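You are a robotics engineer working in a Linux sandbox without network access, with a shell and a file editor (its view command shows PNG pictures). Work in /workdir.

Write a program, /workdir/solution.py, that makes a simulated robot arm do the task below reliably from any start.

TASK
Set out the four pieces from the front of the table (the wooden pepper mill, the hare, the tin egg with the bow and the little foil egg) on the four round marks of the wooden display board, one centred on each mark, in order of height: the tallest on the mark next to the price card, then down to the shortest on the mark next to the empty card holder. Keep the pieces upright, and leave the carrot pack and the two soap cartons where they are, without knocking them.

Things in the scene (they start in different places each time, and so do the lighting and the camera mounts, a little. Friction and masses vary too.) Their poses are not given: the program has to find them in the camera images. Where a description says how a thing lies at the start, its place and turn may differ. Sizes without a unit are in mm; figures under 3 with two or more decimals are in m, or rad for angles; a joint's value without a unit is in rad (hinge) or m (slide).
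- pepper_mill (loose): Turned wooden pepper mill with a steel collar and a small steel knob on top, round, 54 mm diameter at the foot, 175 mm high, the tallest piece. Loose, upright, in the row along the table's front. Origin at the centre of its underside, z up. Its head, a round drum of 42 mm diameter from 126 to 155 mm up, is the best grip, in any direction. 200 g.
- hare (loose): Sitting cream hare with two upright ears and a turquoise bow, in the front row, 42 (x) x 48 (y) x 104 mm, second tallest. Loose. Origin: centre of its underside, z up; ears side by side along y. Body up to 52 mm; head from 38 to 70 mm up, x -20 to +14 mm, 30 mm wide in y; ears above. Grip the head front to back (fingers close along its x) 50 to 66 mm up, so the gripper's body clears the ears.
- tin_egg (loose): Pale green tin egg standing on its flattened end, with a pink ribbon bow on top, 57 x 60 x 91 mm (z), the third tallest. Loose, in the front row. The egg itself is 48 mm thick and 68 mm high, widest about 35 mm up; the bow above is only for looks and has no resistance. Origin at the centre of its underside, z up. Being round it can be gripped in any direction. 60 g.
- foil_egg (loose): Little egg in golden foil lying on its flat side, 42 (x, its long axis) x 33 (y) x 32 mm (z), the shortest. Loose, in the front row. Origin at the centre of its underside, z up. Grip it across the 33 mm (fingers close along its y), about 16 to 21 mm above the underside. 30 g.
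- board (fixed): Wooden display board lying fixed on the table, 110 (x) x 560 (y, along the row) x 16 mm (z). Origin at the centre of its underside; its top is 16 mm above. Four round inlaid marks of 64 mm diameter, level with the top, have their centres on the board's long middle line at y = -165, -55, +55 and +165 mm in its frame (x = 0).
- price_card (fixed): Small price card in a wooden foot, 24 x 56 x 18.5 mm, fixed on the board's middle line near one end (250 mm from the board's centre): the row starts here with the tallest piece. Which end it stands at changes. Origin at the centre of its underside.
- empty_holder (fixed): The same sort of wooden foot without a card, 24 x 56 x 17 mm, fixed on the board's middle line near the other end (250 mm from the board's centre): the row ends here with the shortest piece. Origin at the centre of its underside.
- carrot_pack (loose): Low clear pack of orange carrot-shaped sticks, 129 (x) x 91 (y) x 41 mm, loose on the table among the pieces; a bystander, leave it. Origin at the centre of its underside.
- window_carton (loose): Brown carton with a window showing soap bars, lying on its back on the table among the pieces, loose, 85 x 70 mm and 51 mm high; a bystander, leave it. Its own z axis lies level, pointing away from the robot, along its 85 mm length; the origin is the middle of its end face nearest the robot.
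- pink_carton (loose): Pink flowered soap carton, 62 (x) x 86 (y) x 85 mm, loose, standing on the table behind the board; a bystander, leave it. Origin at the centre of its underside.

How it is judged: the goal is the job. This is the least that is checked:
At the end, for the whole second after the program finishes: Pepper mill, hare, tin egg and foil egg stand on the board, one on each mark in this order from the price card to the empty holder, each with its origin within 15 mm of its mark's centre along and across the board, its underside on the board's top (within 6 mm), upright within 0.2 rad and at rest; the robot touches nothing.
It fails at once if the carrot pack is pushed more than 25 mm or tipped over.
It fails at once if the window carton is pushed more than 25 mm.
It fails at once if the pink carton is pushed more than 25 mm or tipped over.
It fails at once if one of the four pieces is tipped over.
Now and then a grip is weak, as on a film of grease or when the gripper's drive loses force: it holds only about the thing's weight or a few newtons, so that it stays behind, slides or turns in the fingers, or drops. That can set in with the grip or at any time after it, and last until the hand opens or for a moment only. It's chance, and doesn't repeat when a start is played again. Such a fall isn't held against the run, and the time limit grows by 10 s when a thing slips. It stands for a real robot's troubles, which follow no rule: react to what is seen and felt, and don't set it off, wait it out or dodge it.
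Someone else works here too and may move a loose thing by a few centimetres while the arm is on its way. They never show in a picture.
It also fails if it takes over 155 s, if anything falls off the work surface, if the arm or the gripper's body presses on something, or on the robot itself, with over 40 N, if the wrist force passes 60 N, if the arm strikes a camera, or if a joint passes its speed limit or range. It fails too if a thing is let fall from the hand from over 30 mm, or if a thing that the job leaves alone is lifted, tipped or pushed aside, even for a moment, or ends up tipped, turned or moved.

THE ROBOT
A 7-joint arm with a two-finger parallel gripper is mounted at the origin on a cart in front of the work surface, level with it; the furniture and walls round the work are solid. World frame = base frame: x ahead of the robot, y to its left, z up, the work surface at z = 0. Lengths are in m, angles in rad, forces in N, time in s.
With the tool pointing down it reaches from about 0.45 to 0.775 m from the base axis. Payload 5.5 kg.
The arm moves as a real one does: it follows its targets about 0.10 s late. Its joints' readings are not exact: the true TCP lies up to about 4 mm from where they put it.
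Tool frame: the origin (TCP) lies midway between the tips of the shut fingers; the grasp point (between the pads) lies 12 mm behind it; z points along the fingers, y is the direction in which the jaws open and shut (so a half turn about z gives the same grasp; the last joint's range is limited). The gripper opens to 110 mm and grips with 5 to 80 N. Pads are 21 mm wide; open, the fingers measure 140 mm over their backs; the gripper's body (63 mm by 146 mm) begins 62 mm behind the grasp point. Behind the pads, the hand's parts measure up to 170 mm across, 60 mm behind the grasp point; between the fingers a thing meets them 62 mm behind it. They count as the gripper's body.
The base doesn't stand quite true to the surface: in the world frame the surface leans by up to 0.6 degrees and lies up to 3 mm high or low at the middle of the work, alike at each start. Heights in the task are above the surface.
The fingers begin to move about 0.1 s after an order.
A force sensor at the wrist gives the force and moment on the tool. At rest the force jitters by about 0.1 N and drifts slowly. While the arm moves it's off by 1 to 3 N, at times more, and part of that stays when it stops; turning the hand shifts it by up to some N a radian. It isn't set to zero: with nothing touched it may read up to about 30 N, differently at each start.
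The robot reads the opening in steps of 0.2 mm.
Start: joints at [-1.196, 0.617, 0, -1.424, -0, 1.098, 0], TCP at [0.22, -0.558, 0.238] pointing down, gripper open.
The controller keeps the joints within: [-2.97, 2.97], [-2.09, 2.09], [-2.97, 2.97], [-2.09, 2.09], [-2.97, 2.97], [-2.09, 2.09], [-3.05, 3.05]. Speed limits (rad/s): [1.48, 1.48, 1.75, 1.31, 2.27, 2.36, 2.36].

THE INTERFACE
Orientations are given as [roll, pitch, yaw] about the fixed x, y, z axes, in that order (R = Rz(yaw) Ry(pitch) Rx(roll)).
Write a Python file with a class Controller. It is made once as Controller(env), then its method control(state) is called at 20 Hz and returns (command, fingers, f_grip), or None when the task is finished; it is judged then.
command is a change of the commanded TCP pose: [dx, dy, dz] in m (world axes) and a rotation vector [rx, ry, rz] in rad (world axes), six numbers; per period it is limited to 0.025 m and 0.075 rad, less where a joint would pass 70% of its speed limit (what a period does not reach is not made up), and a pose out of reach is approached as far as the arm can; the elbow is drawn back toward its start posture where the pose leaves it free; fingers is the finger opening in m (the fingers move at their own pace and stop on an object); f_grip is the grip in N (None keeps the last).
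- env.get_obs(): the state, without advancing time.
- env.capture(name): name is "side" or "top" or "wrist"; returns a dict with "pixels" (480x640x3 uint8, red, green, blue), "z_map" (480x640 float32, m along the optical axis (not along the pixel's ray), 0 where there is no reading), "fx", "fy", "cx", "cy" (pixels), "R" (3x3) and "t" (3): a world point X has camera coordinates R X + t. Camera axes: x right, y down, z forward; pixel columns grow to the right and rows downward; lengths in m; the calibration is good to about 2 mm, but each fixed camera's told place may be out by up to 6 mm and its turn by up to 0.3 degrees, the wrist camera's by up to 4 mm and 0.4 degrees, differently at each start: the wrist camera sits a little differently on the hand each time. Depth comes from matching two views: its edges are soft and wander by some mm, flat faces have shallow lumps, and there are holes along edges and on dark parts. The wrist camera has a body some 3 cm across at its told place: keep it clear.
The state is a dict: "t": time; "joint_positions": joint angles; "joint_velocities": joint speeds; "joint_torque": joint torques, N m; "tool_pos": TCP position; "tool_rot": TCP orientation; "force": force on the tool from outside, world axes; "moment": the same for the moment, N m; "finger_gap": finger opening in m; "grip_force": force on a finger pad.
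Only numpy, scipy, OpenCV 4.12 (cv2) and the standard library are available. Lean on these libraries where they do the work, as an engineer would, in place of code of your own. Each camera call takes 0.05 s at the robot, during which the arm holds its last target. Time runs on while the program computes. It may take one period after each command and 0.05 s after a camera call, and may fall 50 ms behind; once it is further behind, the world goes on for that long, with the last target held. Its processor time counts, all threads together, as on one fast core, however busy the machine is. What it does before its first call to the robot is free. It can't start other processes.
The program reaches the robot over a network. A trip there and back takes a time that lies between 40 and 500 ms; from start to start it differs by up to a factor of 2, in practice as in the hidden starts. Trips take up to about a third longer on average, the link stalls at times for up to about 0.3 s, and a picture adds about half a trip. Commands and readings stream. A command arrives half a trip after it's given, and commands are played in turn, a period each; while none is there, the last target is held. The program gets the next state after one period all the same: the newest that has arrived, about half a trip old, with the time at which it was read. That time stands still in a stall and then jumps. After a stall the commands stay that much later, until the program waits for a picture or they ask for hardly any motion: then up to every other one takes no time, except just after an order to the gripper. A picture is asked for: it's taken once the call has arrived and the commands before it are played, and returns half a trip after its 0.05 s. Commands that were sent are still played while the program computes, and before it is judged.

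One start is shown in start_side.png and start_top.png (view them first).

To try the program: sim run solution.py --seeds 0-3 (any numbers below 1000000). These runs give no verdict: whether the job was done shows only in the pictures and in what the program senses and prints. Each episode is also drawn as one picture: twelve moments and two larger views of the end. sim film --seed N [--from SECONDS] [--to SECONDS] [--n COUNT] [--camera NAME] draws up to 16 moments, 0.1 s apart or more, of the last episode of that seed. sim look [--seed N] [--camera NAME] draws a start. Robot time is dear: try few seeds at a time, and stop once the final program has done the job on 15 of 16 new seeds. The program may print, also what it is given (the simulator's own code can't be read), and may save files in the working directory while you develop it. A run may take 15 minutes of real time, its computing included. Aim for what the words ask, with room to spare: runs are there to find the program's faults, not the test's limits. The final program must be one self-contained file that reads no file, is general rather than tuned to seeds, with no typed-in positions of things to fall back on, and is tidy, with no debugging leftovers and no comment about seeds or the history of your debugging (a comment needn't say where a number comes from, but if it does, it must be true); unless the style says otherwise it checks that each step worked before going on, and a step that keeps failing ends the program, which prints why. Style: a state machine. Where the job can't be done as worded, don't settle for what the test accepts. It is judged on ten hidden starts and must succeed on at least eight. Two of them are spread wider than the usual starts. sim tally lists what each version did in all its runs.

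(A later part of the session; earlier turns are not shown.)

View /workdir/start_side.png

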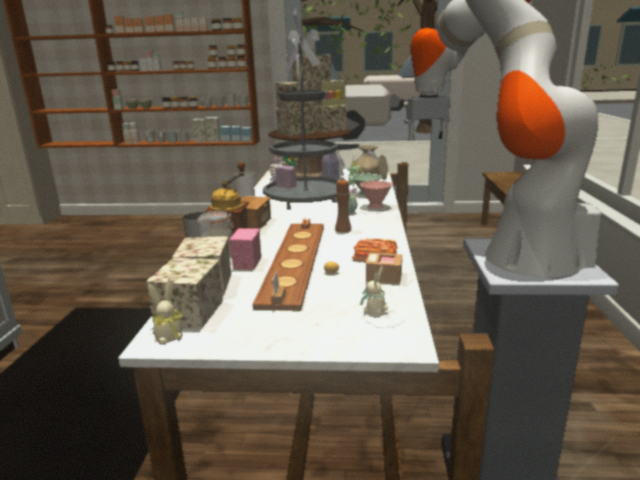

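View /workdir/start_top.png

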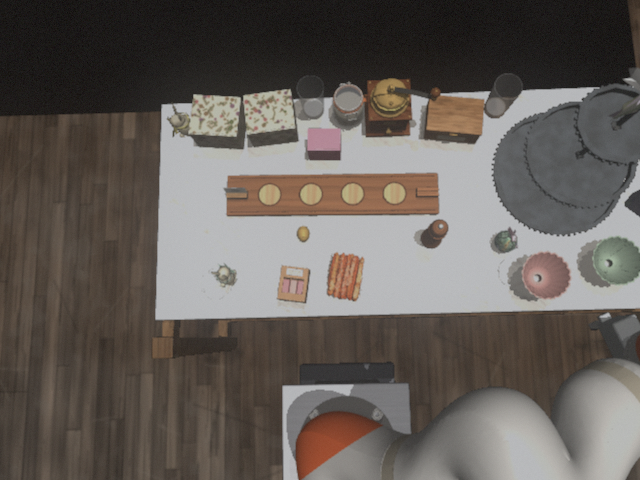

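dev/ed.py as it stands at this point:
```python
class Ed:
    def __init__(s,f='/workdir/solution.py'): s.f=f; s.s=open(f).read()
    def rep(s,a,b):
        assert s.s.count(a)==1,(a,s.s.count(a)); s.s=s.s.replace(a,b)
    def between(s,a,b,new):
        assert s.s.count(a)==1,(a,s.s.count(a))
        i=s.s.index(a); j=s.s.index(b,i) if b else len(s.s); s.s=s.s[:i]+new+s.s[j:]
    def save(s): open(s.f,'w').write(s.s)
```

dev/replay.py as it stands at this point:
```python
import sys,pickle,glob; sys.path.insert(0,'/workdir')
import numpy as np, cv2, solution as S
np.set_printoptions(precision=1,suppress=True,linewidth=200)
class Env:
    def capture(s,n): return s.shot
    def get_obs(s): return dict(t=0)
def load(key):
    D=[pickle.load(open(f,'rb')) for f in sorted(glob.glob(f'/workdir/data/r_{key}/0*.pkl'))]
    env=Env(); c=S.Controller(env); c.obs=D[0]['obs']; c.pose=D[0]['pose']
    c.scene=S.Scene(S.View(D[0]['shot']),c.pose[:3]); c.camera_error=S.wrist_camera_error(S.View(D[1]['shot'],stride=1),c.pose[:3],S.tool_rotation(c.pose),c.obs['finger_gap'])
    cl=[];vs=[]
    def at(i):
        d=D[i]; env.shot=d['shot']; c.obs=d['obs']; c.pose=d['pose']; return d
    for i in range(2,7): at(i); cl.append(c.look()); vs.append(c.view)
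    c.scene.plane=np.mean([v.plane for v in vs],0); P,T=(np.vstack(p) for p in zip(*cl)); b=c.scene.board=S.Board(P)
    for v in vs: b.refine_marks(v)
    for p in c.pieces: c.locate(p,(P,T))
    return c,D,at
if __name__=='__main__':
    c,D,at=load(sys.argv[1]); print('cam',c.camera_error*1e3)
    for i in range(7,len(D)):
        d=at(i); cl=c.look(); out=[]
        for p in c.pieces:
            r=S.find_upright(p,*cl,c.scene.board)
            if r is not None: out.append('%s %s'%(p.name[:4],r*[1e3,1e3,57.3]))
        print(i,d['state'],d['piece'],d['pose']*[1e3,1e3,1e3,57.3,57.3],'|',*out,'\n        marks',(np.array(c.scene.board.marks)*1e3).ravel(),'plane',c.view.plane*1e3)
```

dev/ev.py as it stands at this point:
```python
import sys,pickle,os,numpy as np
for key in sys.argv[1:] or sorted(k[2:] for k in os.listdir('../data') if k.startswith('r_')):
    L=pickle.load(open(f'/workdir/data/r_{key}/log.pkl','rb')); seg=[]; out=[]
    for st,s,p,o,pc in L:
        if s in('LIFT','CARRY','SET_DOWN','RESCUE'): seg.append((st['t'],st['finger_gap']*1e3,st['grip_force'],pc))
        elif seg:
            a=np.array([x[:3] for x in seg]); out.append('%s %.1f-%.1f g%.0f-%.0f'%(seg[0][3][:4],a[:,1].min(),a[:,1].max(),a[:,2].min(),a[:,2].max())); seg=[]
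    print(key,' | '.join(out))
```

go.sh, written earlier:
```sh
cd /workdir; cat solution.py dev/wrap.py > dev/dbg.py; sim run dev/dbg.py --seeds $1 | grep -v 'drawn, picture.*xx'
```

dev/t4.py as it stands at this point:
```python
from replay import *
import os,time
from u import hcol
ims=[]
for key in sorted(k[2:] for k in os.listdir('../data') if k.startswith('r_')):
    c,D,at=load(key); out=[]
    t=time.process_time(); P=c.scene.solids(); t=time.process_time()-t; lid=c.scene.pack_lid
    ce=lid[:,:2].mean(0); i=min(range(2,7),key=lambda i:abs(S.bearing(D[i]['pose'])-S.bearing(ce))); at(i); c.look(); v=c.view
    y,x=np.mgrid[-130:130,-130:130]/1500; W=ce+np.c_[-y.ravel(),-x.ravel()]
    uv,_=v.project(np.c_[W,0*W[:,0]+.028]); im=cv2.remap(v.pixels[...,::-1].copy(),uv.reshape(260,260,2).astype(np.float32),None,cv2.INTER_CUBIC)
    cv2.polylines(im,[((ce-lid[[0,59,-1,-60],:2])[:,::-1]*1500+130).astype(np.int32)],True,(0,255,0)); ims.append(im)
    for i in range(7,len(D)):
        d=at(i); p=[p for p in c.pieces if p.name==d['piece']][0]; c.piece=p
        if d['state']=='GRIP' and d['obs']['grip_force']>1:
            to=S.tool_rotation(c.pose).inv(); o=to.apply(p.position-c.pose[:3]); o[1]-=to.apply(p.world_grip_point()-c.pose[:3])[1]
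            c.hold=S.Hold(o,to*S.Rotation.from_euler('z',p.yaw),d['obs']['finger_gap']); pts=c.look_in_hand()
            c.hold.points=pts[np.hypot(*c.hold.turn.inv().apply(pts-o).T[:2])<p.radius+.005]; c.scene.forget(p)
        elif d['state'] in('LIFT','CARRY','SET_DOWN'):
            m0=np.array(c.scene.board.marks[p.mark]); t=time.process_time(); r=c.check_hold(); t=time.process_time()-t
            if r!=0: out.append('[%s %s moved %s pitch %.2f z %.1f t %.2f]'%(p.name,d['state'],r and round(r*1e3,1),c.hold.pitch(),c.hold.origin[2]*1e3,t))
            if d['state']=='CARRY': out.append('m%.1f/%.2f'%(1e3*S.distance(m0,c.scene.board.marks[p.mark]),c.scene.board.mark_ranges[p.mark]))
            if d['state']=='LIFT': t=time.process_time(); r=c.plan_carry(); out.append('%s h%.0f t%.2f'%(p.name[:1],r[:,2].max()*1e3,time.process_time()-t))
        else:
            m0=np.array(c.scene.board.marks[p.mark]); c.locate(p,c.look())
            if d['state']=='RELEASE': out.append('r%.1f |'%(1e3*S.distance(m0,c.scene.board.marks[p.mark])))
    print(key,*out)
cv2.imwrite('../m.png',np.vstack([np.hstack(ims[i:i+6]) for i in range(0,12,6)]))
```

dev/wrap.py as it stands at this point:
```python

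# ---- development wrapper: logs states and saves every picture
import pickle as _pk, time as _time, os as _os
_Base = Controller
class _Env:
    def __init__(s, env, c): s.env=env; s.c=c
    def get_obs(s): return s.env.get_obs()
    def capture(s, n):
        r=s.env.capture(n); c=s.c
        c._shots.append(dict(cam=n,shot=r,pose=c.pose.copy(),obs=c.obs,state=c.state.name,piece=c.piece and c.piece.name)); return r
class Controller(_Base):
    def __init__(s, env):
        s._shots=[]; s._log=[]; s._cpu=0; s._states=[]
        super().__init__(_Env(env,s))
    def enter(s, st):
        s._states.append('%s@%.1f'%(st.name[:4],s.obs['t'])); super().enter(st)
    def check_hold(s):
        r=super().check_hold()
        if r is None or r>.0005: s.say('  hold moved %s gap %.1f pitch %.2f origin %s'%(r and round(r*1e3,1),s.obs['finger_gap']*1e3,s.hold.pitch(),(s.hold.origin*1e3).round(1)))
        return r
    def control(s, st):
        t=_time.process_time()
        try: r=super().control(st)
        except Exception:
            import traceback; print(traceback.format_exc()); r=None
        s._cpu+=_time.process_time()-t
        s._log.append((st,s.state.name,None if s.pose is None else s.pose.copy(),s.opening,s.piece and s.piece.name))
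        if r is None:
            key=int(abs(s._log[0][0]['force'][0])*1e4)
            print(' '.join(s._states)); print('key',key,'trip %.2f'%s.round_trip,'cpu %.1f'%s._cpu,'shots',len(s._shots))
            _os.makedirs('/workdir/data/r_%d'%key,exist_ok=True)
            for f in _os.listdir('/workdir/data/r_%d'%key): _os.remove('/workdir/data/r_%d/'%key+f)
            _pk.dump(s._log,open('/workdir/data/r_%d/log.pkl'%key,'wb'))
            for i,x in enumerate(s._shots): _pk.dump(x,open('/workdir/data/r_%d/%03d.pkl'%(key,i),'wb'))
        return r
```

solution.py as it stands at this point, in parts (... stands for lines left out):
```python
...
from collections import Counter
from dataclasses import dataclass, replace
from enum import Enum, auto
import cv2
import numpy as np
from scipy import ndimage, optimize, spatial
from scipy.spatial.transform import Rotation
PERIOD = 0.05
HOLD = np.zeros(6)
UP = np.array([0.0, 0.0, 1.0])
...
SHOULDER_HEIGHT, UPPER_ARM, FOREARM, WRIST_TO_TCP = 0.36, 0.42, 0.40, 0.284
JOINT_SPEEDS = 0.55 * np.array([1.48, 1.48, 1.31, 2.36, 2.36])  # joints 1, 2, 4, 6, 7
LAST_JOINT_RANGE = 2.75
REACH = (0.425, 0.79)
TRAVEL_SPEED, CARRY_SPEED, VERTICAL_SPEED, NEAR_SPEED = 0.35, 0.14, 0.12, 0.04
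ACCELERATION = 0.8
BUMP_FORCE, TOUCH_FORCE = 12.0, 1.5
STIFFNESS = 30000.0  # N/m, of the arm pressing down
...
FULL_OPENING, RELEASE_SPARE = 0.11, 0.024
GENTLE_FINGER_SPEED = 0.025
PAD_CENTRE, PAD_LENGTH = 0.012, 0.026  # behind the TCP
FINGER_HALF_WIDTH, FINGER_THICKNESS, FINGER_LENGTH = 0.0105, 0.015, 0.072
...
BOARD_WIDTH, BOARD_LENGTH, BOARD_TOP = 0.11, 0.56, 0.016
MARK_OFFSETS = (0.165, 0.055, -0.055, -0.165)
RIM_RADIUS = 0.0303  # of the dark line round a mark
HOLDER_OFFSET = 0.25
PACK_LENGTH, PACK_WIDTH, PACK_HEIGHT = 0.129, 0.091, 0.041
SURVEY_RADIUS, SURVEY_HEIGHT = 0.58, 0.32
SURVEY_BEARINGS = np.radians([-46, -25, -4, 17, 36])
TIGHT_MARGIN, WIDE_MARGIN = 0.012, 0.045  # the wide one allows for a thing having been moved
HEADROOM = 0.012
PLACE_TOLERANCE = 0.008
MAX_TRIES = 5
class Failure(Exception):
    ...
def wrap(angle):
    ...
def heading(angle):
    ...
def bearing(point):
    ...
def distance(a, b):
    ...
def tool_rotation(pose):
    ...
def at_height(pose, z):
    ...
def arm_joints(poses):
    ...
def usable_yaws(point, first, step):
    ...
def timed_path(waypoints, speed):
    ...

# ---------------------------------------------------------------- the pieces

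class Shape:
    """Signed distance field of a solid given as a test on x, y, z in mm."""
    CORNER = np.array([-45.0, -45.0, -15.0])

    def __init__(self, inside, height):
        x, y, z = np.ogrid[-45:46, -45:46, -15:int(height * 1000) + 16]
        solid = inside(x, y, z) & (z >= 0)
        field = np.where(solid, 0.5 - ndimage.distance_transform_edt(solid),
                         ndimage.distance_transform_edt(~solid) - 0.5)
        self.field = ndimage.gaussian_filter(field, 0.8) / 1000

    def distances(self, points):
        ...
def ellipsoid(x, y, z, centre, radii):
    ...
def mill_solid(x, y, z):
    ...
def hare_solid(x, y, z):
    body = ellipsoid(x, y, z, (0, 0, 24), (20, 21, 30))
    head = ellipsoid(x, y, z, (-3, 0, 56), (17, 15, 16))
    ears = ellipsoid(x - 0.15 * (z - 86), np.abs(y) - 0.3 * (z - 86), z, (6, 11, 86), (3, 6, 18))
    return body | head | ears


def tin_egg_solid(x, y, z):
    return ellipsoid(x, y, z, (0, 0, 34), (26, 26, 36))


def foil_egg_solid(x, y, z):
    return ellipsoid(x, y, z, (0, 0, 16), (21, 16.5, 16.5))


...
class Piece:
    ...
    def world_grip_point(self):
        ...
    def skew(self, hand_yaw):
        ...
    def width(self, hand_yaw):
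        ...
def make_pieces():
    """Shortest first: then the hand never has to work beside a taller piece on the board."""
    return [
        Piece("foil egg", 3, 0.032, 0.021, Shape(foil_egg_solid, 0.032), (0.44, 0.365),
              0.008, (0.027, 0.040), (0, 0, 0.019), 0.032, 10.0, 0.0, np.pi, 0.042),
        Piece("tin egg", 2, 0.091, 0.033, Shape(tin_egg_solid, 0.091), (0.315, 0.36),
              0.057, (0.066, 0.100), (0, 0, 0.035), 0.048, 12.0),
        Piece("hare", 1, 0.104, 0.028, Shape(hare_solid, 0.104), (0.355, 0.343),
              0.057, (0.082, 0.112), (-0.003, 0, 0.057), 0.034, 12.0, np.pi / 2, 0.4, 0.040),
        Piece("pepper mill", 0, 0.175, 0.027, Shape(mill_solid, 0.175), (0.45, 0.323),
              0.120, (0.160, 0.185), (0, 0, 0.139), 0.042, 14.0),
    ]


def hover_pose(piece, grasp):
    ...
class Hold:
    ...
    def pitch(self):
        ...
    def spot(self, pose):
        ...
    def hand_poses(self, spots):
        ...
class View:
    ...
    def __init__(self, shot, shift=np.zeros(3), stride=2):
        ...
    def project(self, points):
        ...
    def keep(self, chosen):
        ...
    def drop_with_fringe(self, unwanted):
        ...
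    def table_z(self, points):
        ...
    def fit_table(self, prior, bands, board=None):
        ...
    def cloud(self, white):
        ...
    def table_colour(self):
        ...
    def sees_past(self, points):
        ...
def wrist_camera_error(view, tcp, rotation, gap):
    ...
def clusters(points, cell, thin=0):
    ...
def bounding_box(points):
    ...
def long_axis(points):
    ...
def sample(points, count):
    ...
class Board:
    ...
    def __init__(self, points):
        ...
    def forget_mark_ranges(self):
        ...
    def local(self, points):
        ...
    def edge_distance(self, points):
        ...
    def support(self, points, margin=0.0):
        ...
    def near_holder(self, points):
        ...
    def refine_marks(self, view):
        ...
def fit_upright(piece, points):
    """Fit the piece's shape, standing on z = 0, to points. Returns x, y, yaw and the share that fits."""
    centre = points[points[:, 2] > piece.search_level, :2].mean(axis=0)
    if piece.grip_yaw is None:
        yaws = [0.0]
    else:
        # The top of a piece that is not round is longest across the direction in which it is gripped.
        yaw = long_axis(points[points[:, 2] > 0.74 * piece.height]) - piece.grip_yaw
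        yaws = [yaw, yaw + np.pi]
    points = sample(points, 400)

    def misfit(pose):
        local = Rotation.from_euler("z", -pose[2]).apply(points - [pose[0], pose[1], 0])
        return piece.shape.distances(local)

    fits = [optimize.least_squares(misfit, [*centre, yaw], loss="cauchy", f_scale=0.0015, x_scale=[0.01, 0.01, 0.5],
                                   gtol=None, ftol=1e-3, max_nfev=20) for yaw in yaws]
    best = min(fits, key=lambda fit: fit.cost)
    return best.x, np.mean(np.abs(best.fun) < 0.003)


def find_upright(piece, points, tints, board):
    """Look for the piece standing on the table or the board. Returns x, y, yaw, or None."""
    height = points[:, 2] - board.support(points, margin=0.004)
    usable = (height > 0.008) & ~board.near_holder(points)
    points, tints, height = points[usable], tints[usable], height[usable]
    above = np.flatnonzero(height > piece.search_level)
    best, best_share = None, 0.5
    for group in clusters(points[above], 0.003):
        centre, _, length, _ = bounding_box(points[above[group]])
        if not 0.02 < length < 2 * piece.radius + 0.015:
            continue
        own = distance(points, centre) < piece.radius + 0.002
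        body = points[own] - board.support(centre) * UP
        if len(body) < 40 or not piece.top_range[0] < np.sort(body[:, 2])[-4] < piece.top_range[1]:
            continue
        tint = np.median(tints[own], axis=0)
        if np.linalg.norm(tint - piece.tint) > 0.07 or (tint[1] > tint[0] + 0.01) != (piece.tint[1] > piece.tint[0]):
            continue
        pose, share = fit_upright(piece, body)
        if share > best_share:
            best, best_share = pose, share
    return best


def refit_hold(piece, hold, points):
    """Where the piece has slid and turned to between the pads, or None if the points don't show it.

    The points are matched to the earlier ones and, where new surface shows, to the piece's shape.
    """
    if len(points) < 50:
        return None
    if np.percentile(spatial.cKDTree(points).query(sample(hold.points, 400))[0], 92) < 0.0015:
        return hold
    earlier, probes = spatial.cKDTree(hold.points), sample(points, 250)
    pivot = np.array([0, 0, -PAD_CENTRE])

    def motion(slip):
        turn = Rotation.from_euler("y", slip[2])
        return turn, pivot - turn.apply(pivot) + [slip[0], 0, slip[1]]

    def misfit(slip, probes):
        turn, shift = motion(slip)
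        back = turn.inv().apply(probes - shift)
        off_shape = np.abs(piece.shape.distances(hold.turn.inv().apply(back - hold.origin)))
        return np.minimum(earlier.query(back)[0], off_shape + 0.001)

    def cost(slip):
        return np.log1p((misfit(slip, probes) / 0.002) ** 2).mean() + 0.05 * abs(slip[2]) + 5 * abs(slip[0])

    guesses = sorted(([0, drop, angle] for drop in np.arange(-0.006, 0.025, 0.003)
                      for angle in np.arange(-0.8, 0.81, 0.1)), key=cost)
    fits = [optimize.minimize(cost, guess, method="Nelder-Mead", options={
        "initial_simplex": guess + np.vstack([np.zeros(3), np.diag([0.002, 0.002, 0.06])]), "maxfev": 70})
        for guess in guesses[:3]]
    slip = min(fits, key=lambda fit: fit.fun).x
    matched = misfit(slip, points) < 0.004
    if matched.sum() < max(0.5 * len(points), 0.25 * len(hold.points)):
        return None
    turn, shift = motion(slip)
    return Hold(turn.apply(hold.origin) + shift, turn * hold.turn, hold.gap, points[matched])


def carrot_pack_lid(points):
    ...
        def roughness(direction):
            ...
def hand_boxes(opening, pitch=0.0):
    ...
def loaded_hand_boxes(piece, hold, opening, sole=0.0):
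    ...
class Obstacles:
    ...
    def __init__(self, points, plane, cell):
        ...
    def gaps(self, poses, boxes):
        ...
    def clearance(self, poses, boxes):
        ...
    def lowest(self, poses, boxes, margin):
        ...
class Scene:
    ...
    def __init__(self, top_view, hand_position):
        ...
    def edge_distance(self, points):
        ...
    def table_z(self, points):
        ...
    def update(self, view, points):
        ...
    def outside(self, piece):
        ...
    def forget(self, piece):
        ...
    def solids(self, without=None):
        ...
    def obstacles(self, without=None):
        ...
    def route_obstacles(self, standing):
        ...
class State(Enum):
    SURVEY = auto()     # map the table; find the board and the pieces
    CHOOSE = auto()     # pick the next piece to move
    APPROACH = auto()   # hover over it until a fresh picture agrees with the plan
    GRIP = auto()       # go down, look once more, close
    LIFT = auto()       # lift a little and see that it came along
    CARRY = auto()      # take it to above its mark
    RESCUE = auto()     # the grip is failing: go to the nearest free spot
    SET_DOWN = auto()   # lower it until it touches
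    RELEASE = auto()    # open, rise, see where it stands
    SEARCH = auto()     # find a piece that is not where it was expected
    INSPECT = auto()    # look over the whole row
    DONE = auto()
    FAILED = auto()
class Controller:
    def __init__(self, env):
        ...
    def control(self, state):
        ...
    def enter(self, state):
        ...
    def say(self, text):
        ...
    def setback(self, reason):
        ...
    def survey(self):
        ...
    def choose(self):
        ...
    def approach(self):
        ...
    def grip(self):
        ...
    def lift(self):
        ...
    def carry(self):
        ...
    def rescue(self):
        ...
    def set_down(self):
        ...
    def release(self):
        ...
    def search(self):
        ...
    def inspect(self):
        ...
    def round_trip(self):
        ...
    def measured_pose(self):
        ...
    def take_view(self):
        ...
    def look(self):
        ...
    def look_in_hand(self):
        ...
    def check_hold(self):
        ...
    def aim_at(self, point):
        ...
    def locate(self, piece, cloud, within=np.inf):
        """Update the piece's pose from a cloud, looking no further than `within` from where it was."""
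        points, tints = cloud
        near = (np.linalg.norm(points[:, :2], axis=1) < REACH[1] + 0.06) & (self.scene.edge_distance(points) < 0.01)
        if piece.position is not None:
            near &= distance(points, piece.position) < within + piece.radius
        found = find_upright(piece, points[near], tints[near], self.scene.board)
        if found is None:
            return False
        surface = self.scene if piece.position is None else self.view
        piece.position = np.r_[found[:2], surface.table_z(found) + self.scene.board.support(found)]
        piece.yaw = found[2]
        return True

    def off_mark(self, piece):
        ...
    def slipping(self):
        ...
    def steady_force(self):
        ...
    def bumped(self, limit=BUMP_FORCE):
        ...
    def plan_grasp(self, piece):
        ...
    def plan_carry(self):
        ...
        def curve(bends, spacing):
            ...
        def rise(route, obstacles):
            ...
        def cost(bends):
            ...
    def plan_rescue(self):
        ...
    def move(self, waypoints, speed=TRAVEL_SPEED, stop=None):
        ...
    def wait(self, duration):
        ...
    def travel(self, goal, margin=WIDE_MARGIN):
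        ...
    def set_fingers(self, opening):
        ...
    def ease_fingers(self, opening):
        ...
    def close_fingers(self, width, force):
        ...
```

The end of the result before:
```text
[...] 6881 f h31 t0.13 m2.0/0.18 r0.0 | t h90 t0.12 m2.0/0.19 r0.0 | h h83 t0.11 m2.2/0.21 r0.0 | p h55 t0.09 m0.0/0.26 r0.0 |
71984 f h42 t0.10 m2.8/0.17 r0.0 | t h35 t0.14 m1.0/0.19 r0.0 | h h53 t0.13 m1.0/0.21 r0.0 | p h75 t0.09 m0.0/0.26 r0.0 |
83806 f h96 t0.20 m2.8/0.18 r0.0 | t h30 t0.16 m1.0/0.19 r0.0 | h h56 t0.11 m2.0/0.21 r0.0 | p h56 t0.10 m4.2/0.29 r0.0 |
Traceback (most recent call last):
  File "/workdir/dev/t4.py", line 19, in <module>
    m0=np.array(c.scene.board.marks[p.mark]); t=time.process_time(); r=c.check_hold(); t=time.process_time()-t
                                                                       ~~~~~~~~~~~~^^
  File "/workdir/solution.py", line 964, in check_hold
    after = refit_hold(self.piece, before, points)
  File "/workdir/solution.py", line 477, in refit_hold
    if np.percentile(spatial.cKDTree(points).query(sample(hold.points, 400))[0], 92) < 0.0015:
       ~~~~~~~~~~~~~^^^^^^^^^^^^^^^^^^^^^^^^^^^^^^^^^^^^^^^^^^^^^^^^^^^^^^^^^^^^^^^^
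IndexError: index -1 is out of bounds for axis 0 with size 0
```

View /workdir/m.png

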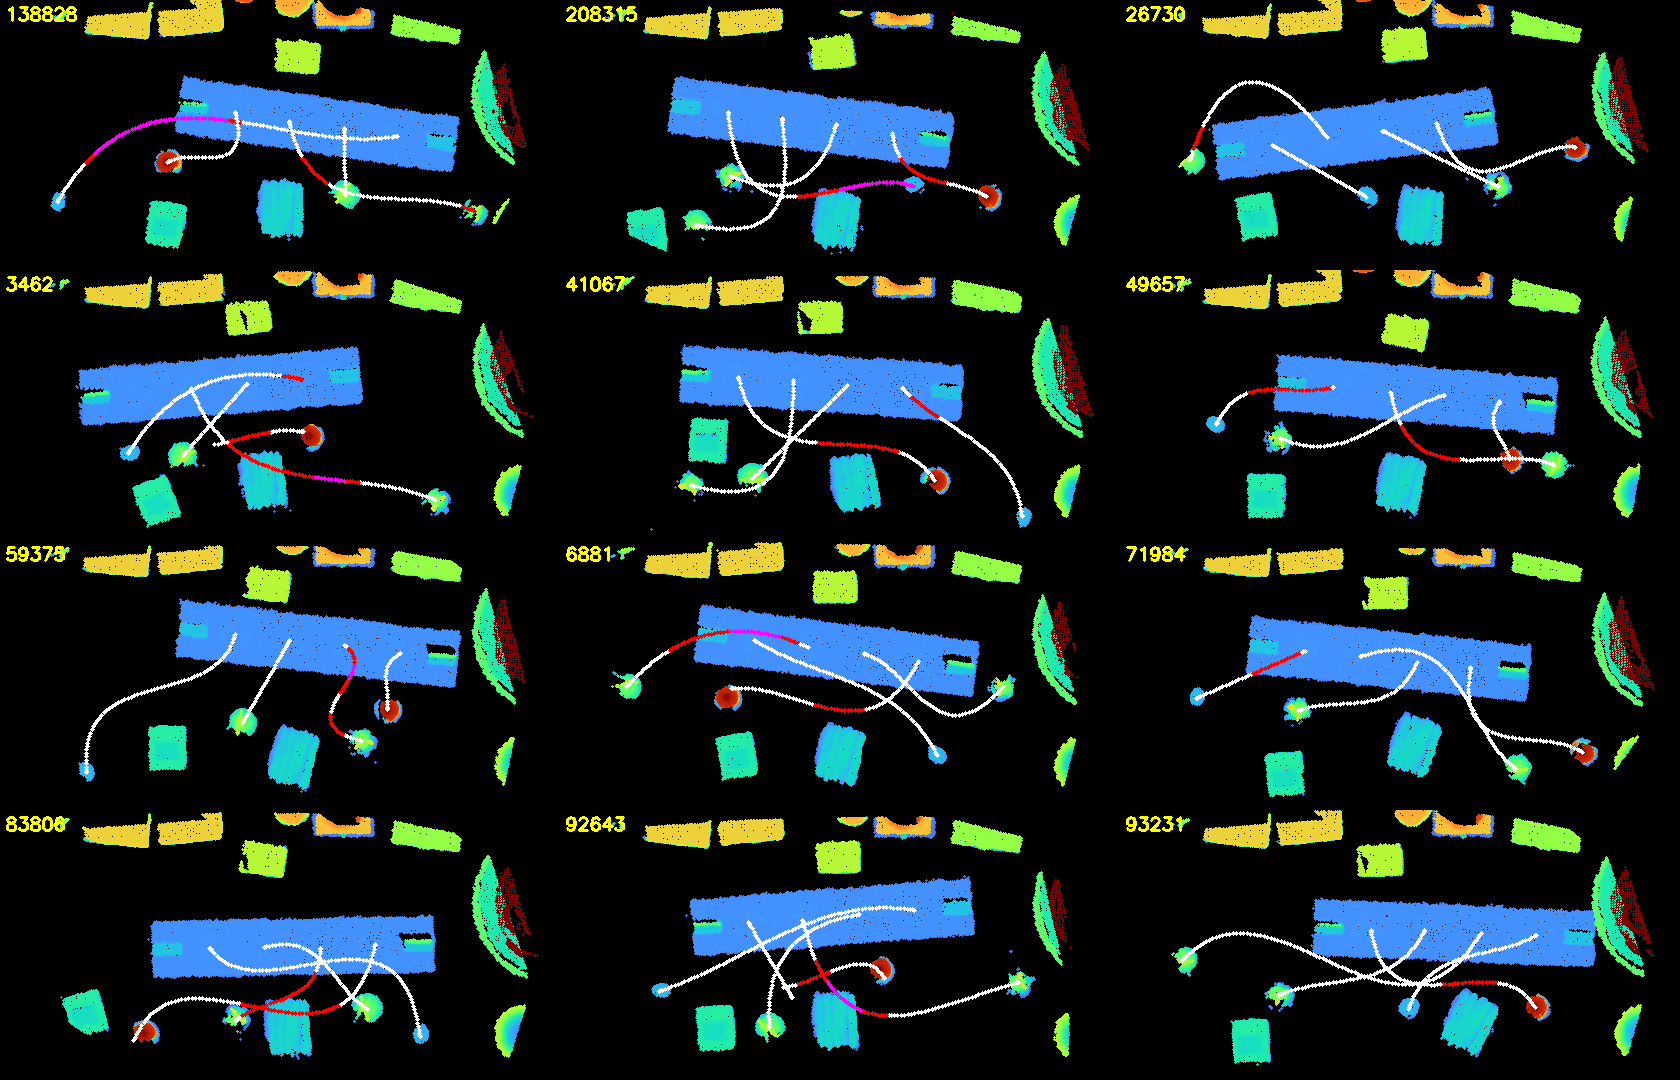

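```bash
cd /workdir/dev; sed -i "s/            m0=np.array(c.scene.board.marks\[p.mark\]); c.locate(p,c.look())/            m0=np.array(c.scene.board.marks[p.mark]); c.locate(p,c.look(),.1) or c.locate(p,c.look()) or out.append('LOST %d'%i)/; s/for key in sorted(k\[2:\] for k in os.listdir('..\/data') if k.startswith('r_')):/for key in sorted(k[2:] for k in os.listdir('..\/data') if k.startswith('r_')):/" t4.py;  OMP_NUM_THREADS=1 python3 t4.py 2>&1 | tail -4 | cut -c1-400; wc -l ../solution.py
```

View /workdir/m.png

```text
    slices_having_nans = np.isnan(arr[-1, ...])
                                  ~~~^^^^^^^^^
IndexError: index -1 is out of bounds for axis 0 with size 0
1149 ../solution.py
```

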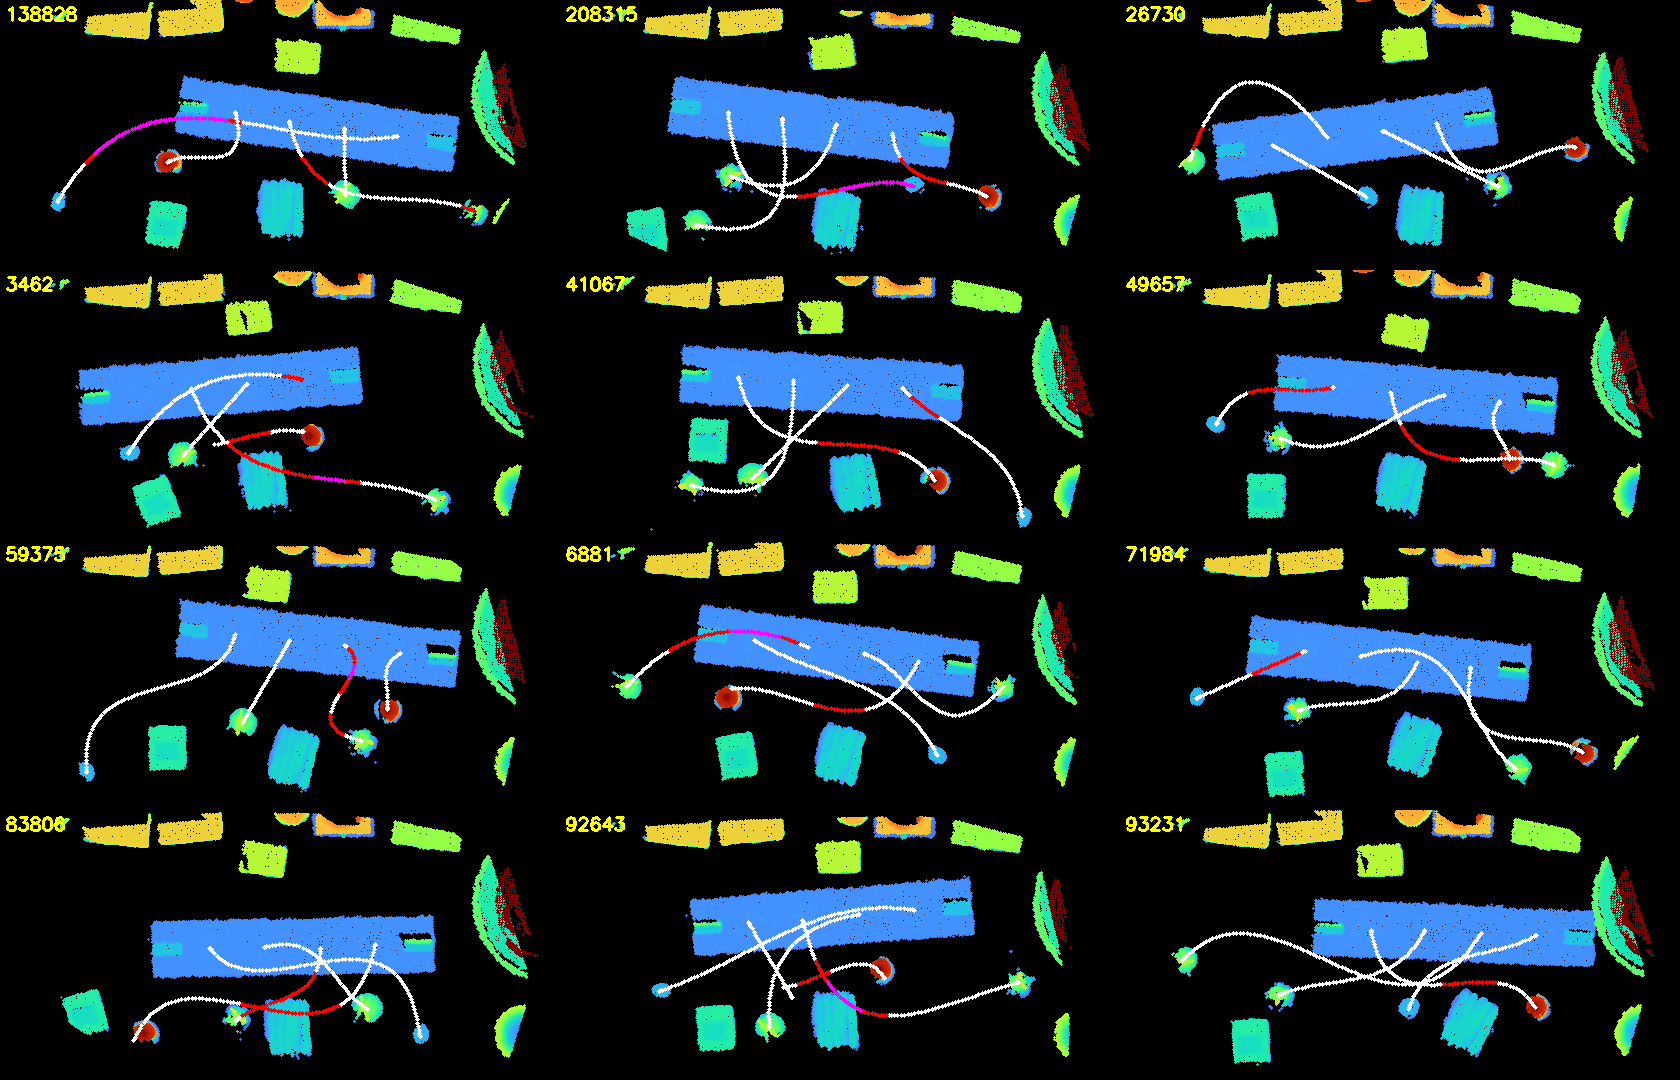

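```bash
cd /workdir/dev; sed "s/for key in sorted.*/for key in ['92643']:/; s/^        d=at(i); p=\[p for/        print(i,D[i]['state'],D[i]['piece'],D[i]['obs']['grip_force'],D[i]['pose'][:3]*1e3,out[-1:],[q.position[:2]*1e3 for q in c.pieces])\n        d=at(i); p=[p for/" t4.py > t5.py; python3 t5.py 2>&1 | grep -v '^  ' | tail -12
```

```text
15 GRIP tin egg 0.0 [414.1 131.3  21.9] ['r0.0 |'] [array([ 649.3, -159.6]), array([414.1, 131.3]), array([ 504.8, -369.9]), array([530.4, -89.7])]
16 GRIP tin egg 11.999998707615305 [414.1 131.3  21.9] ['r0.0 |'] [array([ 649.3, -159.6]), array([414.3, 131.5]), array([ 504.8, -369.9]), array([530.4, -89.7])]
17 LIFT tin egg 11.999892539461143 [414.1 131.3  33.9] ['r0.0 |'] [array([ 649.3, -159.6]), array([414.3, 131.5]), array([ 504.8, -369.9]), array([530.4, -89.7])]
18 CARRY tin egg 12.000120642478578 [641.1 -49.6  52.3] ['t h49 t0.32'] [array([ 649.3, -159.6]), array([414.3, 131.5]), array([ 504.8, -369.9]), array([530.4, -89.7])]
19 RELEASE tin egg 0.0 [641.1 -49.6 130.2] ['m2.2/0.19'] [array([ 649.3, -159.6]), array([414.3, 131.5]), array([ 504.8, -369.9]), array([530.4, -89.7])]
20 APPROACH hare 0.0 [ 504.3 -367.   172.1] ['r0.0 |'] [array([ 649.3, -159.6]), array([640.5, -49.1]), array([ 504.8, -369.9]), array([530.4, -89.7])]
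21 APPROACH hare 0.0 [ 505.3 -366.9  121. ] ['r0.0 |'] [array([ 649.3, -159.6]), array([640.5, -49.1]), array([ 506. , -369.9]), array([530.4, -89.7])]
22 GRIP hare 0.0 [ 505.5 -367.    47. ] ['r0.0 |'] [array([ 649.3, -159.6]), array([640.5, -49.1]), array([ 506.1, -369.9]), array([530.4, -89.7])]
23 GRIP hare 11.667904289697617 [ 505.5 -367.    47. ] ['r0.0 |'] [array([ 649.3, -159.6]), array([640.5, -49.1]), array([ 438.5, -447.9]), array([530.4, -89.7])]
24 LIFT hare 11.702928889608302 [ 505.5 -367.    59. ] ['r0.0 |'] [array([ 649.3, -159.6]), array([640.5, -49.1]), array([ 438.5, -447.9]), array([530.4, -89.7])]
Traceback (most recent call last):
IndexError: index -1 is out of bounds for axis 0 with size 0
```

```bash
cd /workdir/dev; python3 - <<'E'
from ed import Ed
e=Ed(); rep=e.rep
e.between("def find_upright","def refit_hold",'''def find_upright(piece, points, tints, board, plausible):
    """Look for the piece standing at a plausible place on the table or the board. Returns x, y, yaw, or None."""
    height = points[:, 2] - board.support(points, margin=0.004)
    usable = (height > 0.008) & ~board.near_holder(points)
    points, tints, height = points[usable], tints[usable], height[usable]
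    above = points[height > piece.search_level]
    best, best_share = None, 0.6
    for group in clusters(above, 0.003):
        centre, width, length, _ = bounding_box(above[group])
        if not (width > 0.015 and length < 2 * piece.radius + 0.015 and plausible(centre)):
            continue
        own = distance(points, centre) < piece.radius + 0.002
        body = points[own] - board.support(centre) * UP
        if len(body) < 40 or not piece.top_range[0] < np.sort(body[:, 2])[-4] < piece.top_range[1]:
            continue
        red, green = np.median(tints[own], axis=0)
        greenish = green > red + 0.01
        if abs(red - piece.tint[0]) > 0.07 or abs(green - piece.tint[1]) > 0.025 \\
                or greenish != (piece.tint[1] > piece.tint[0]):
            continue
        pose, share = fit_upright(piece, body)
        crown = (distance(body, pose) < 0.012) & (body[:, 2] > piece.search_level)
        if share > best_share and crown.sum() >= 8:
            best, best_share = pose, share
    return best


''')
e.between("        points, tints = cloud\n","        if found is None:",'''        def plausible(point):
            return np.hypot(*point) < REACH[1] + 0.02 and self.scene.edge_distance(point) < 0.01 \\
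                and (piece.position is None or distance(point, piece.position) < within)

        found = find_upright(piece, *cloud, self.scene.board, plausible)
''')
rep('''from where it was."""
        def plausible''','''from where it was."""

        def plausible''')
e.save()
E
cat > t6.py <<'E'
from replay import *
import os,time,collections
fu=S.fit_upright; last=[]
def f2(p,pts):
    r=fu(p,pts); last.append(r); return r
S.fit_upright=f2
sh=collections.defaultdict(list)
for key in sys.argv[1:] or sorted(k[2:] for k in os.listdir('../data') if k.startswith('r_')):
    last.clear(); c,D,at=load(key); start={p.name:p.position for p in c.pieces}
    if any(v is None for v in start.values()): print(key,'SURVEY MISS',start); continue
    for p in c.pieces: sh[p.name,'survey'].append(min([r[1] for r in last if S.distance(r[0],p.position)<1e-6]))
    for i in range(2,len(D)):
        d=at(i)
        if d['obs']['grip_force']>1: continue
        cl=c.look()
        for p in c.pieces:
            last.clear(); ok=c.locate(p,cl)
            if not ok and (d['piece']==p.name or d['state']=='INSPECT'): print(key,i,d['state'],'MISS',p.name,[(r[0][:2]*1e3,round(r[1],2)) for r in last])
            if ok and (d['piece']==p.name or d['state']=='INSPECT'): sh[p.name,d['state']].append(max(r[1] for r in last))
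            for r in last:
                if S.distance(r[0],start[p.name])>.035 and S.distance(r[0],c.scene.board.marks[p.mark])>.012: print(key,i,d['state'],'other',p.name,r[0][:2]*1e3,round(r[1],2),'ACCEPTED' if ok and S.distance(r[0],p.position)<1e-6 else '')
for k in sorted(sh): print(k,'%.2f %.2f'%(min(sh[k]),np.median(sh[k])))
E
OMP_NUM_THREADS=1 python3 t6.py;  OMP_NUM_THREADS=1 python3 t4.py 2>&1 | tail -2 | cut -c1-400
```

View /workdir/m.png

```text
3462 31 RELEASE MISS pepper mill []
3462 32 SEARCH MISS pepper mill []
3462 33 SEARCH MISS pepper mill []
3462 34 SEARCH MISS pepper mill []
3462 35 SEARCH MISS pepper mill []
3462 36 SEARCH MISS pepper mill []
3462 37 SEARCH MISS pepper mill []
92643 33 RELEASE other pepper mill [475.9  89.1] 0.86 ACCEPTED
92643 34 APPROACH other pepper mill [475.1  86. ] 0.98 ACCEPTED
92643 35 GRIP other pepper mill [475.3  85.4] 1.0 ACCEPTED
('foil egg', 'APPROACH') 1.00 1.00
('foil egg', 'GRIP') 1.00 1.00
('foil egg', 'INSPECT') 1.00 1.00
('foil egg', 'RELEASE') 1.00 1.00
('foil egg', 'survey') 0.99 1.00
('hare', 'APPROACH') 0.87 0.92
('hare', 'GRIP') 0.87 0.90
('hare', 'INSPECT') 0.85 0.92
('hare', 'RELEASE') 0.89 0.92
('hare', 'survey') 0.80 0.85
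('pepper mill', 'APPROACH') 0.98 1.00
('pepper mill', 'GRIP') 1.00 1.00
('pepper mill', 'INSPECT') 0.98 1.00
('pepper mill', 'RELEASE') 0.86 1.00
('pepper mill', 'survey') 0.97 0.99
('tin egg', 'APPROACH') 0.77 0.79
('tin egg', 'GRIP') 0.67 0.86
('tin egg', 'INSPECT') 0.76 0.84
('tin egg', 'RELEASE') 0.77 0.80
('tin egg', 'survey') 0.81 0.86
92643 f h108 t0.26 m2.2/0.18 r0.0 | t h49 t0.14 m2.2/0.19 r0.0 | h h118 t0.17 m1.0/0.21 r0.0 | p h55 t0.11 [pepper mill CARRY moved inf pitch -0.00 z 126.9 t 0.67] m0.0/0.26 r0.0 | p h27 t0.08 m0.0/0.26 r0.0 |
93231 f h31 t0.18 m4.0/0.17 r0.0 | t h72 t0.29 m0.0/0.19 r0.0 | h h30 t0.15 m0.0/0.21 r0.0 | p h57 t0.13 m0.0/0.25 r0.0 |
```

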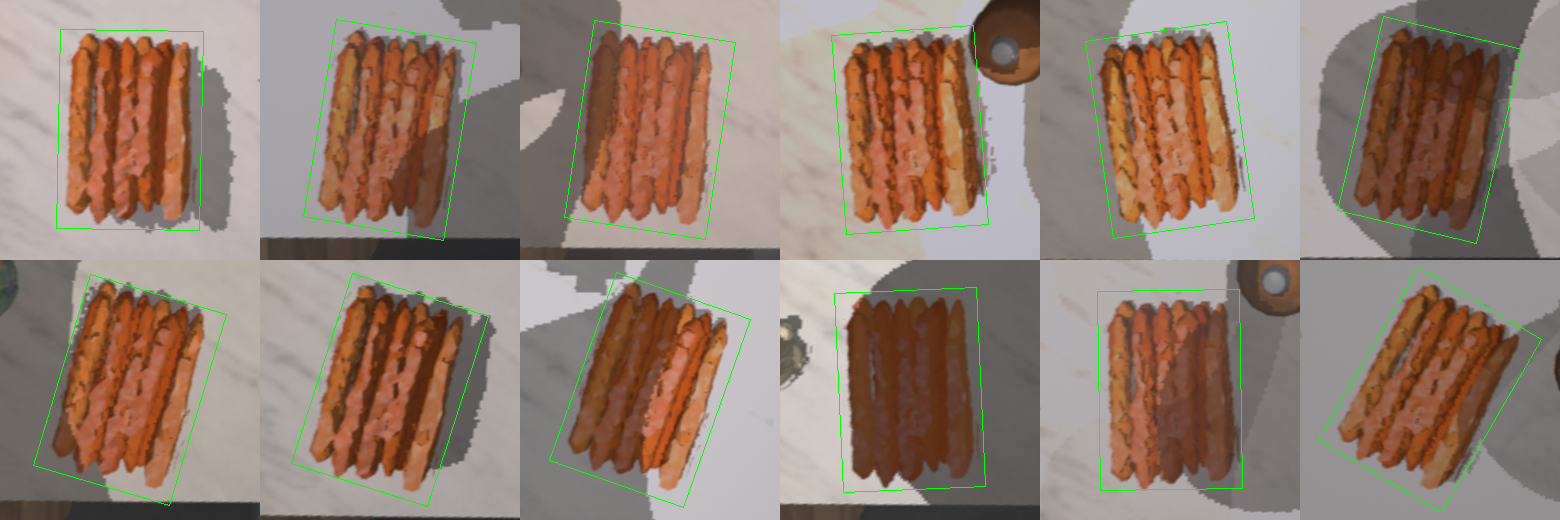

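```bash
cd /workdir/dev; python3 - <<'E'
from ed import Ed
e=Ed(); rep=e.rep
rep("""    def __init__(self, inside, height):
""","""    def __init__(self, inside, height):
        self.height = height
""")
rep("Shape(tin_egg_solid, 0.091)","Shape(tin_egg_solid, 0.070)")
rep("    points = sample(points, 400)\n","    points = sample(points[points[:, 2] < piece.shape.height + 0.002], 400)\n")
rep("def tin_egg_solid(x, y, z):\n","def tin_egg_solid(x, y, z):\n    \"\"\"Without the bow.\"\"\"\n")
rep("np.arange(-0.006, 0.025, 0.003)","np.arange(-0.015, 0.025, 0.003)")
e.save()
E
sed -i "s/print(' '.join(s._states)); //" wrap.py; sed -i "s/ | grep -v .*/ | grep -v 'drawn, picture'/" go.sh; bash go.sh 8-9; bash go.sh 13-22; python3 ev.py | grep -vE '^[0-9]+ (\w+ +([0-9]+)\.[0-9]-[0-9.]+ g(10-10|12-12|14-14|18-18)( \| )?){4}$'
```

```text
seed 8: ran (86.48 s, 1.56 s of it while the program computed)
  peaks (forces smoothed over 0.04 s; joint_speed as a share of its limit): {'wrist_N': 6.01, 'joint_speed': 0.54}; upsets: ['pepper_mill was moved 16 mm at 18.1 s']
  printed:
      26.4 s    hold moved 1.8 gap 30.8 pitch -0.00 origin [ 0.  -0.   5.2]
      28.6 s  foil egg: stands 3.2 mm from the centre of its mark
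      45.0 s  tin egg: stands 1.5 mm from the centre of its mark
      65.9 s  hare: stands 0.9 mm from the centre of its mark
      81.8 s  pepper mill: stands 0.3 mm from the centre of its mark
      84.7 s  done: foil egg 2.5 mm off, tin egg 2.1 mm off, hare 1.2 mm off, pepper mill 1.0 mm off
    key 3462 trip 0.19 cpu 4.2 shots 34
seed 9: ran (82.3 s, 2.02 s of it while the program computed)
  peaks (forces smoothed over 0.04 s; joint_speed as a share of its limit): {'wrist_N': 10.47, 'joint_speed': 0.55}; upsets: ['pepper_mill was moved 22 mm at 17.2 s']
  printed:
      25.4 s  foil egg: stands 0.3 mm from the centre of its mark
      43.0 s  tin egg: stands 1.0 mm from the centre of its mark
      50.9 s    hold moved 1.9 gap 32.6 pitch -0.01 origin [ 0.5  3.  46.9]
      62.8 s  hare: stands 3.0 mm from the centre of its mark
      77.8 s  pepper mill: stands 0.5 mm from the centre of its mark
      80.6 s  done: foil egg 0.6 mm off, tin egg 1.6 mm off, hare 3.6 mm off, pepper mill 0.5 mm off
    key 92643 trip 0.16 cpu 4.6 shots 34
2 run
seed 13: ran (78.68 s, 1.55 s of it while the program computed)
  peaks (forces smoothed over 0.04 s; joint_speed as a share of its limit): {'wrist_N': 5.24, 'joint_speed': 0.55}; upsets: ['pepper_mill was moved 32 mm at 26.2 s']
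  printed:
      23.7 s  foil egg: stands 0.4 mm from the centre of its mark
      42.7 s  tin egg: stands 0.6 mm from the centre of its mark
      59.7 s  hare: stands 0.6 mm from the centre of its mark
      74.5 s  pepper mill: stands 0.3 mm from the centre of its mark
      76.9 s  done: foil egg 0.5 mm off, tin egg 1.0 mm off, hare 1.3 mm off, pepper mill 0.9 mm off
    key 44090 trip 0.17 cpu 4.4 shots 36
seed 14: ran (73.62 s, 1.1 s of it while the program computed)
  peaks (forces smoothed over 0.04 s; joint_speed as a share of its limit): {'wrist_N': 8.8, 'joint_speed': 0.55}
  printed:
      25.2 s  foil egg: stands 0.5 mm from the centre of its mark
      41.7 s  tin egg: stands 1.2 mm from the centre of its mark
      54.6 s  hare: stands 1.1 mm from the centre of its mark
      70.0 s  pepper mill: stands 0.3 mm from the centre of its mark
      71.9 s  done: foil egg 2.5 mm off, tin egg 0.7 mm off, hare 0.8 mm off, pepper mill 1.0 mm off
    key 114657 trip 0.17 cpu 3.8 shots 32
seed 15: ran (76.57 s, 1.37 s of it while the program computed)
  peaks (forces smoothed over 0.04 s; joint_speed as a share of its limit): {'wrist_N': 8.61, 'joint_speed': 0.54}
  printed:
      14.2 s  foil egg: the grip is weak
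      26.5 s  foil egg: stands 0.6 mm from the centre of its mark
      42.4 s  tin egg: stands 1.6 mm from the centre of its mark
      58.2 s  hare: stands 0.9 mm from the centre of its mark
      72.3 s  pepper mill: stands 0.6 mm from the centre of its mark
      74.9 s  done: foil egg 1.1 mm off, tin egg 3.4 mm off, hare 2.2 mm off, pepper mill 2.0 mm off
    key 41032 trip 0.14 cpu 4.4 shots 37
seed 16: ran (85.19 s, 1.45 s of it while the program computed)
  peaks (forces smoothed over 0.04 s; joint_speed as a share of its limit): {'wrist_N': 8.95, 'joint_speed': 0.54}; upsets: ['pepper_mill was moved 20 mm at 18.2 s']
  printed:
      18.8 s  foil egg: it shifted in the hand on the way
      25.2 s  foil egg: stands 2.5 mm from the centre of its mark
      31.8 s  tin egg: it slid when lifted
      50.4 s  tin egg: stands 0.3 mm from the centre of its mark
      66.5 s  hare: stands 1.2 mm from the centre of its mark
      81.6 s  pepper mill: stands 0.4 mm from the centre of its mark
      83.5 s  done: foil egg 3.6 mm off, tin egg 1.4 mm off, hare 2.8 mm off, pepper mill 3.0 mm off
    key 101574 trip 0.16 cpu 4.3 shots 39
seed 17: ran (80.28 s, 1.23 s of it while the program computed)
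  peaks (forces smoothed over 0.04 s; joint_speed as a share of its limit): {'wrist_N': 8.68, 'joint_speed': 0.54}
  printed:
      25.1 s  foil egg: stands 0.2 mm from the centre of its mark
      44.6 s  tin egg: stands 0.6 mm from the centre of its mark
      61.2 s  hare: stands 1.7 mm from the centre of its mark
      75.8 s  pepper mill: stands 0.2 mm from the centre of its mark
      78.5 s  done: foil egg 1.3 mm off, tin egg 3.6 mm off, hare 1.8 mm off, pepper mill 0.9 mm off
    key 232988 trip 0.20 cpu 3.9 shots 33
seed 18: ran (116.07 s, 2.73 s of it while the program computed)
  peaks (forces smoothed over 0.04 s; joint_speed as a share of its limit): {'wrist_N': 6.56, 'joint_speed': 0.56}; upsets: ['pepper_mill was moved 35 mm at 50.1 s']
  printed:
      17.1 s  foil egg: there is no room for the fingers
      20.6 s  tin egg: there is no room for the fingers
      45.1 s  foil egg: stands 1.7 mm from the centre of its mark
      67.9 s  hare: stands 0.8 mm from the centre of its mark
      96.8 s  pepper mill: stands 0.2 mm from the centre of its mark
     101.5 s  tin egg: there is no room for the fingers
     102.3 s  tin egg: there is no room for the fingers
     102.8 s  tin egg: there is no room for the fingers
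     104.3 s  tin egg: there is no room for the fingers
     114.4 s  tin egg: there is no room for the fingers
     114.4 s  giving up in APPROACH: the tin egg keeps failing, last because there is no room for the fingers
    key 99042 trip 0.16 cpu 6.1 shots 41
seed 19: ran (78.19 s, 1.18 s of it while the program computed)
  peaks (forces smoothed over 0.04 s; joint_speed as a share of its limit): {'wrist_N': 6.66, 'joint_speed': 0.57}
  printed:
      23.8 s  foil egg: stands 0.3 mm from the centre of its mark
      30.4 s  tin egg: the grip is weak
      47.6 s  tin egg: stands 1.0 mm from the centre of its mark
      60.4 s  hare: stands 1.3 mm from the centre of its mark
      74.9 s  pepper mill: stands 0.5 mm from the centre of its mark
      76.5 s  done: foil egg 3.7 mm off, tin egg 1.6 mm off, hare 2.0 mm off, pepper mill 1.2 mm off
    key 74948 trip 0.14 cpu 4.0 shots 36
seed 20: ran (89.18 s, 1.51 s of it while the program computed)
  peaks (forces smoothed over 0.04 s; joint_speed as a share of its limit): {'wrist_N': 9.22, 'joint_speed': 0.55}; upsets: ['pepper_mill was moved 26 mm at 17.7 s']
  printed:
      27.4 s  foil egg: stands 0.4 mm from the centre of its mark
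      43.1 s  tin egg: stands 0.9 mm from the centre of its mark
      49.6 s  hare: the grip is weak
      68.8 s  hare: stands 0.9 mm from the centre of its mark
      85.4 s  pepper mill: stands 0.5 mm from the centre of its mark
      87.4 s  done: foil egg 0.8 mm off, tin egg 1.4 mm off, hare 2.0 mm off, pepper mill 2.5 mm off
    key 197819 trip 0.19 cpu 4.6 shots 37
seed 21: ran (69.84 s, 1.31 s of it while the program computed)
  peaks (forces smoothed over 0.04 s; joint_speed as a share of its limit): {'wrist_N': 6.38, 'joint_speed': 0.55}
  printed:
      24.7 s  foil egg: stands 0.9 mm from the centre of its mark
      39.0 s  tin egg: stands 0.6 mm from the centre of its mark
      51.6 s  pepper mill: stands 0.2 mm from the centre of its mark
      66.2 s  hare: stands 1.1 mm from the centre of its mark
      68.1 s  done: foil egg 1.5 mm off, tin egg 2.7 mm off, hare 1.6 mm off, pepper mill 1.1 mm off
    key 113722 trip 0.17 cpu 3.8 shots 32
seed 22: ran (74.46 s, 1.53 s of it while the program computed)
  peaks (forces smoothed over 0.04 s; joint_speed as a share of its limit): {'wrist_N': 6.53, 'joint_speed': 0.55}
  printed:
      25.4 s  foil egg: stands 0.3 mm from the centre of its mark
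      40.8 s  tin egg: stands 0.4 mm from the centre of its mark
      55.4 s  hare: stands 0.7 mm from the centre of its mark
      70.3 s  pepper mill: stands 0.2 mm from the centre of its mark
      72.6 s  done: foil egg 0.7 mm off, tin egg 2.5 mm off, hare 3.1 mm off, pepper mill 0.2 mm off
    key 76805 trip 0.18 cpu 3.8 shots 32
10 run
101574 foil 30.8-31.0 g2-10 | tin  46.7-47.2 g5-12 | tin  47.0-47.0 g12-12 | hare 32.8-32.8 g12-12 | pepp 41.5-41.5 g14-14
92643 foil 31.2-31.2 g10-10 | tin  46.5-46.5 g12-12 | hare 32.6-32.6 g10-12 | pepp 41.7-41.7 g14-14
99042 foil 31.0-31.0 g10-10 | hare 32.8-32.8 g12-12 | pepp 41.7-41.7 g14-14
```

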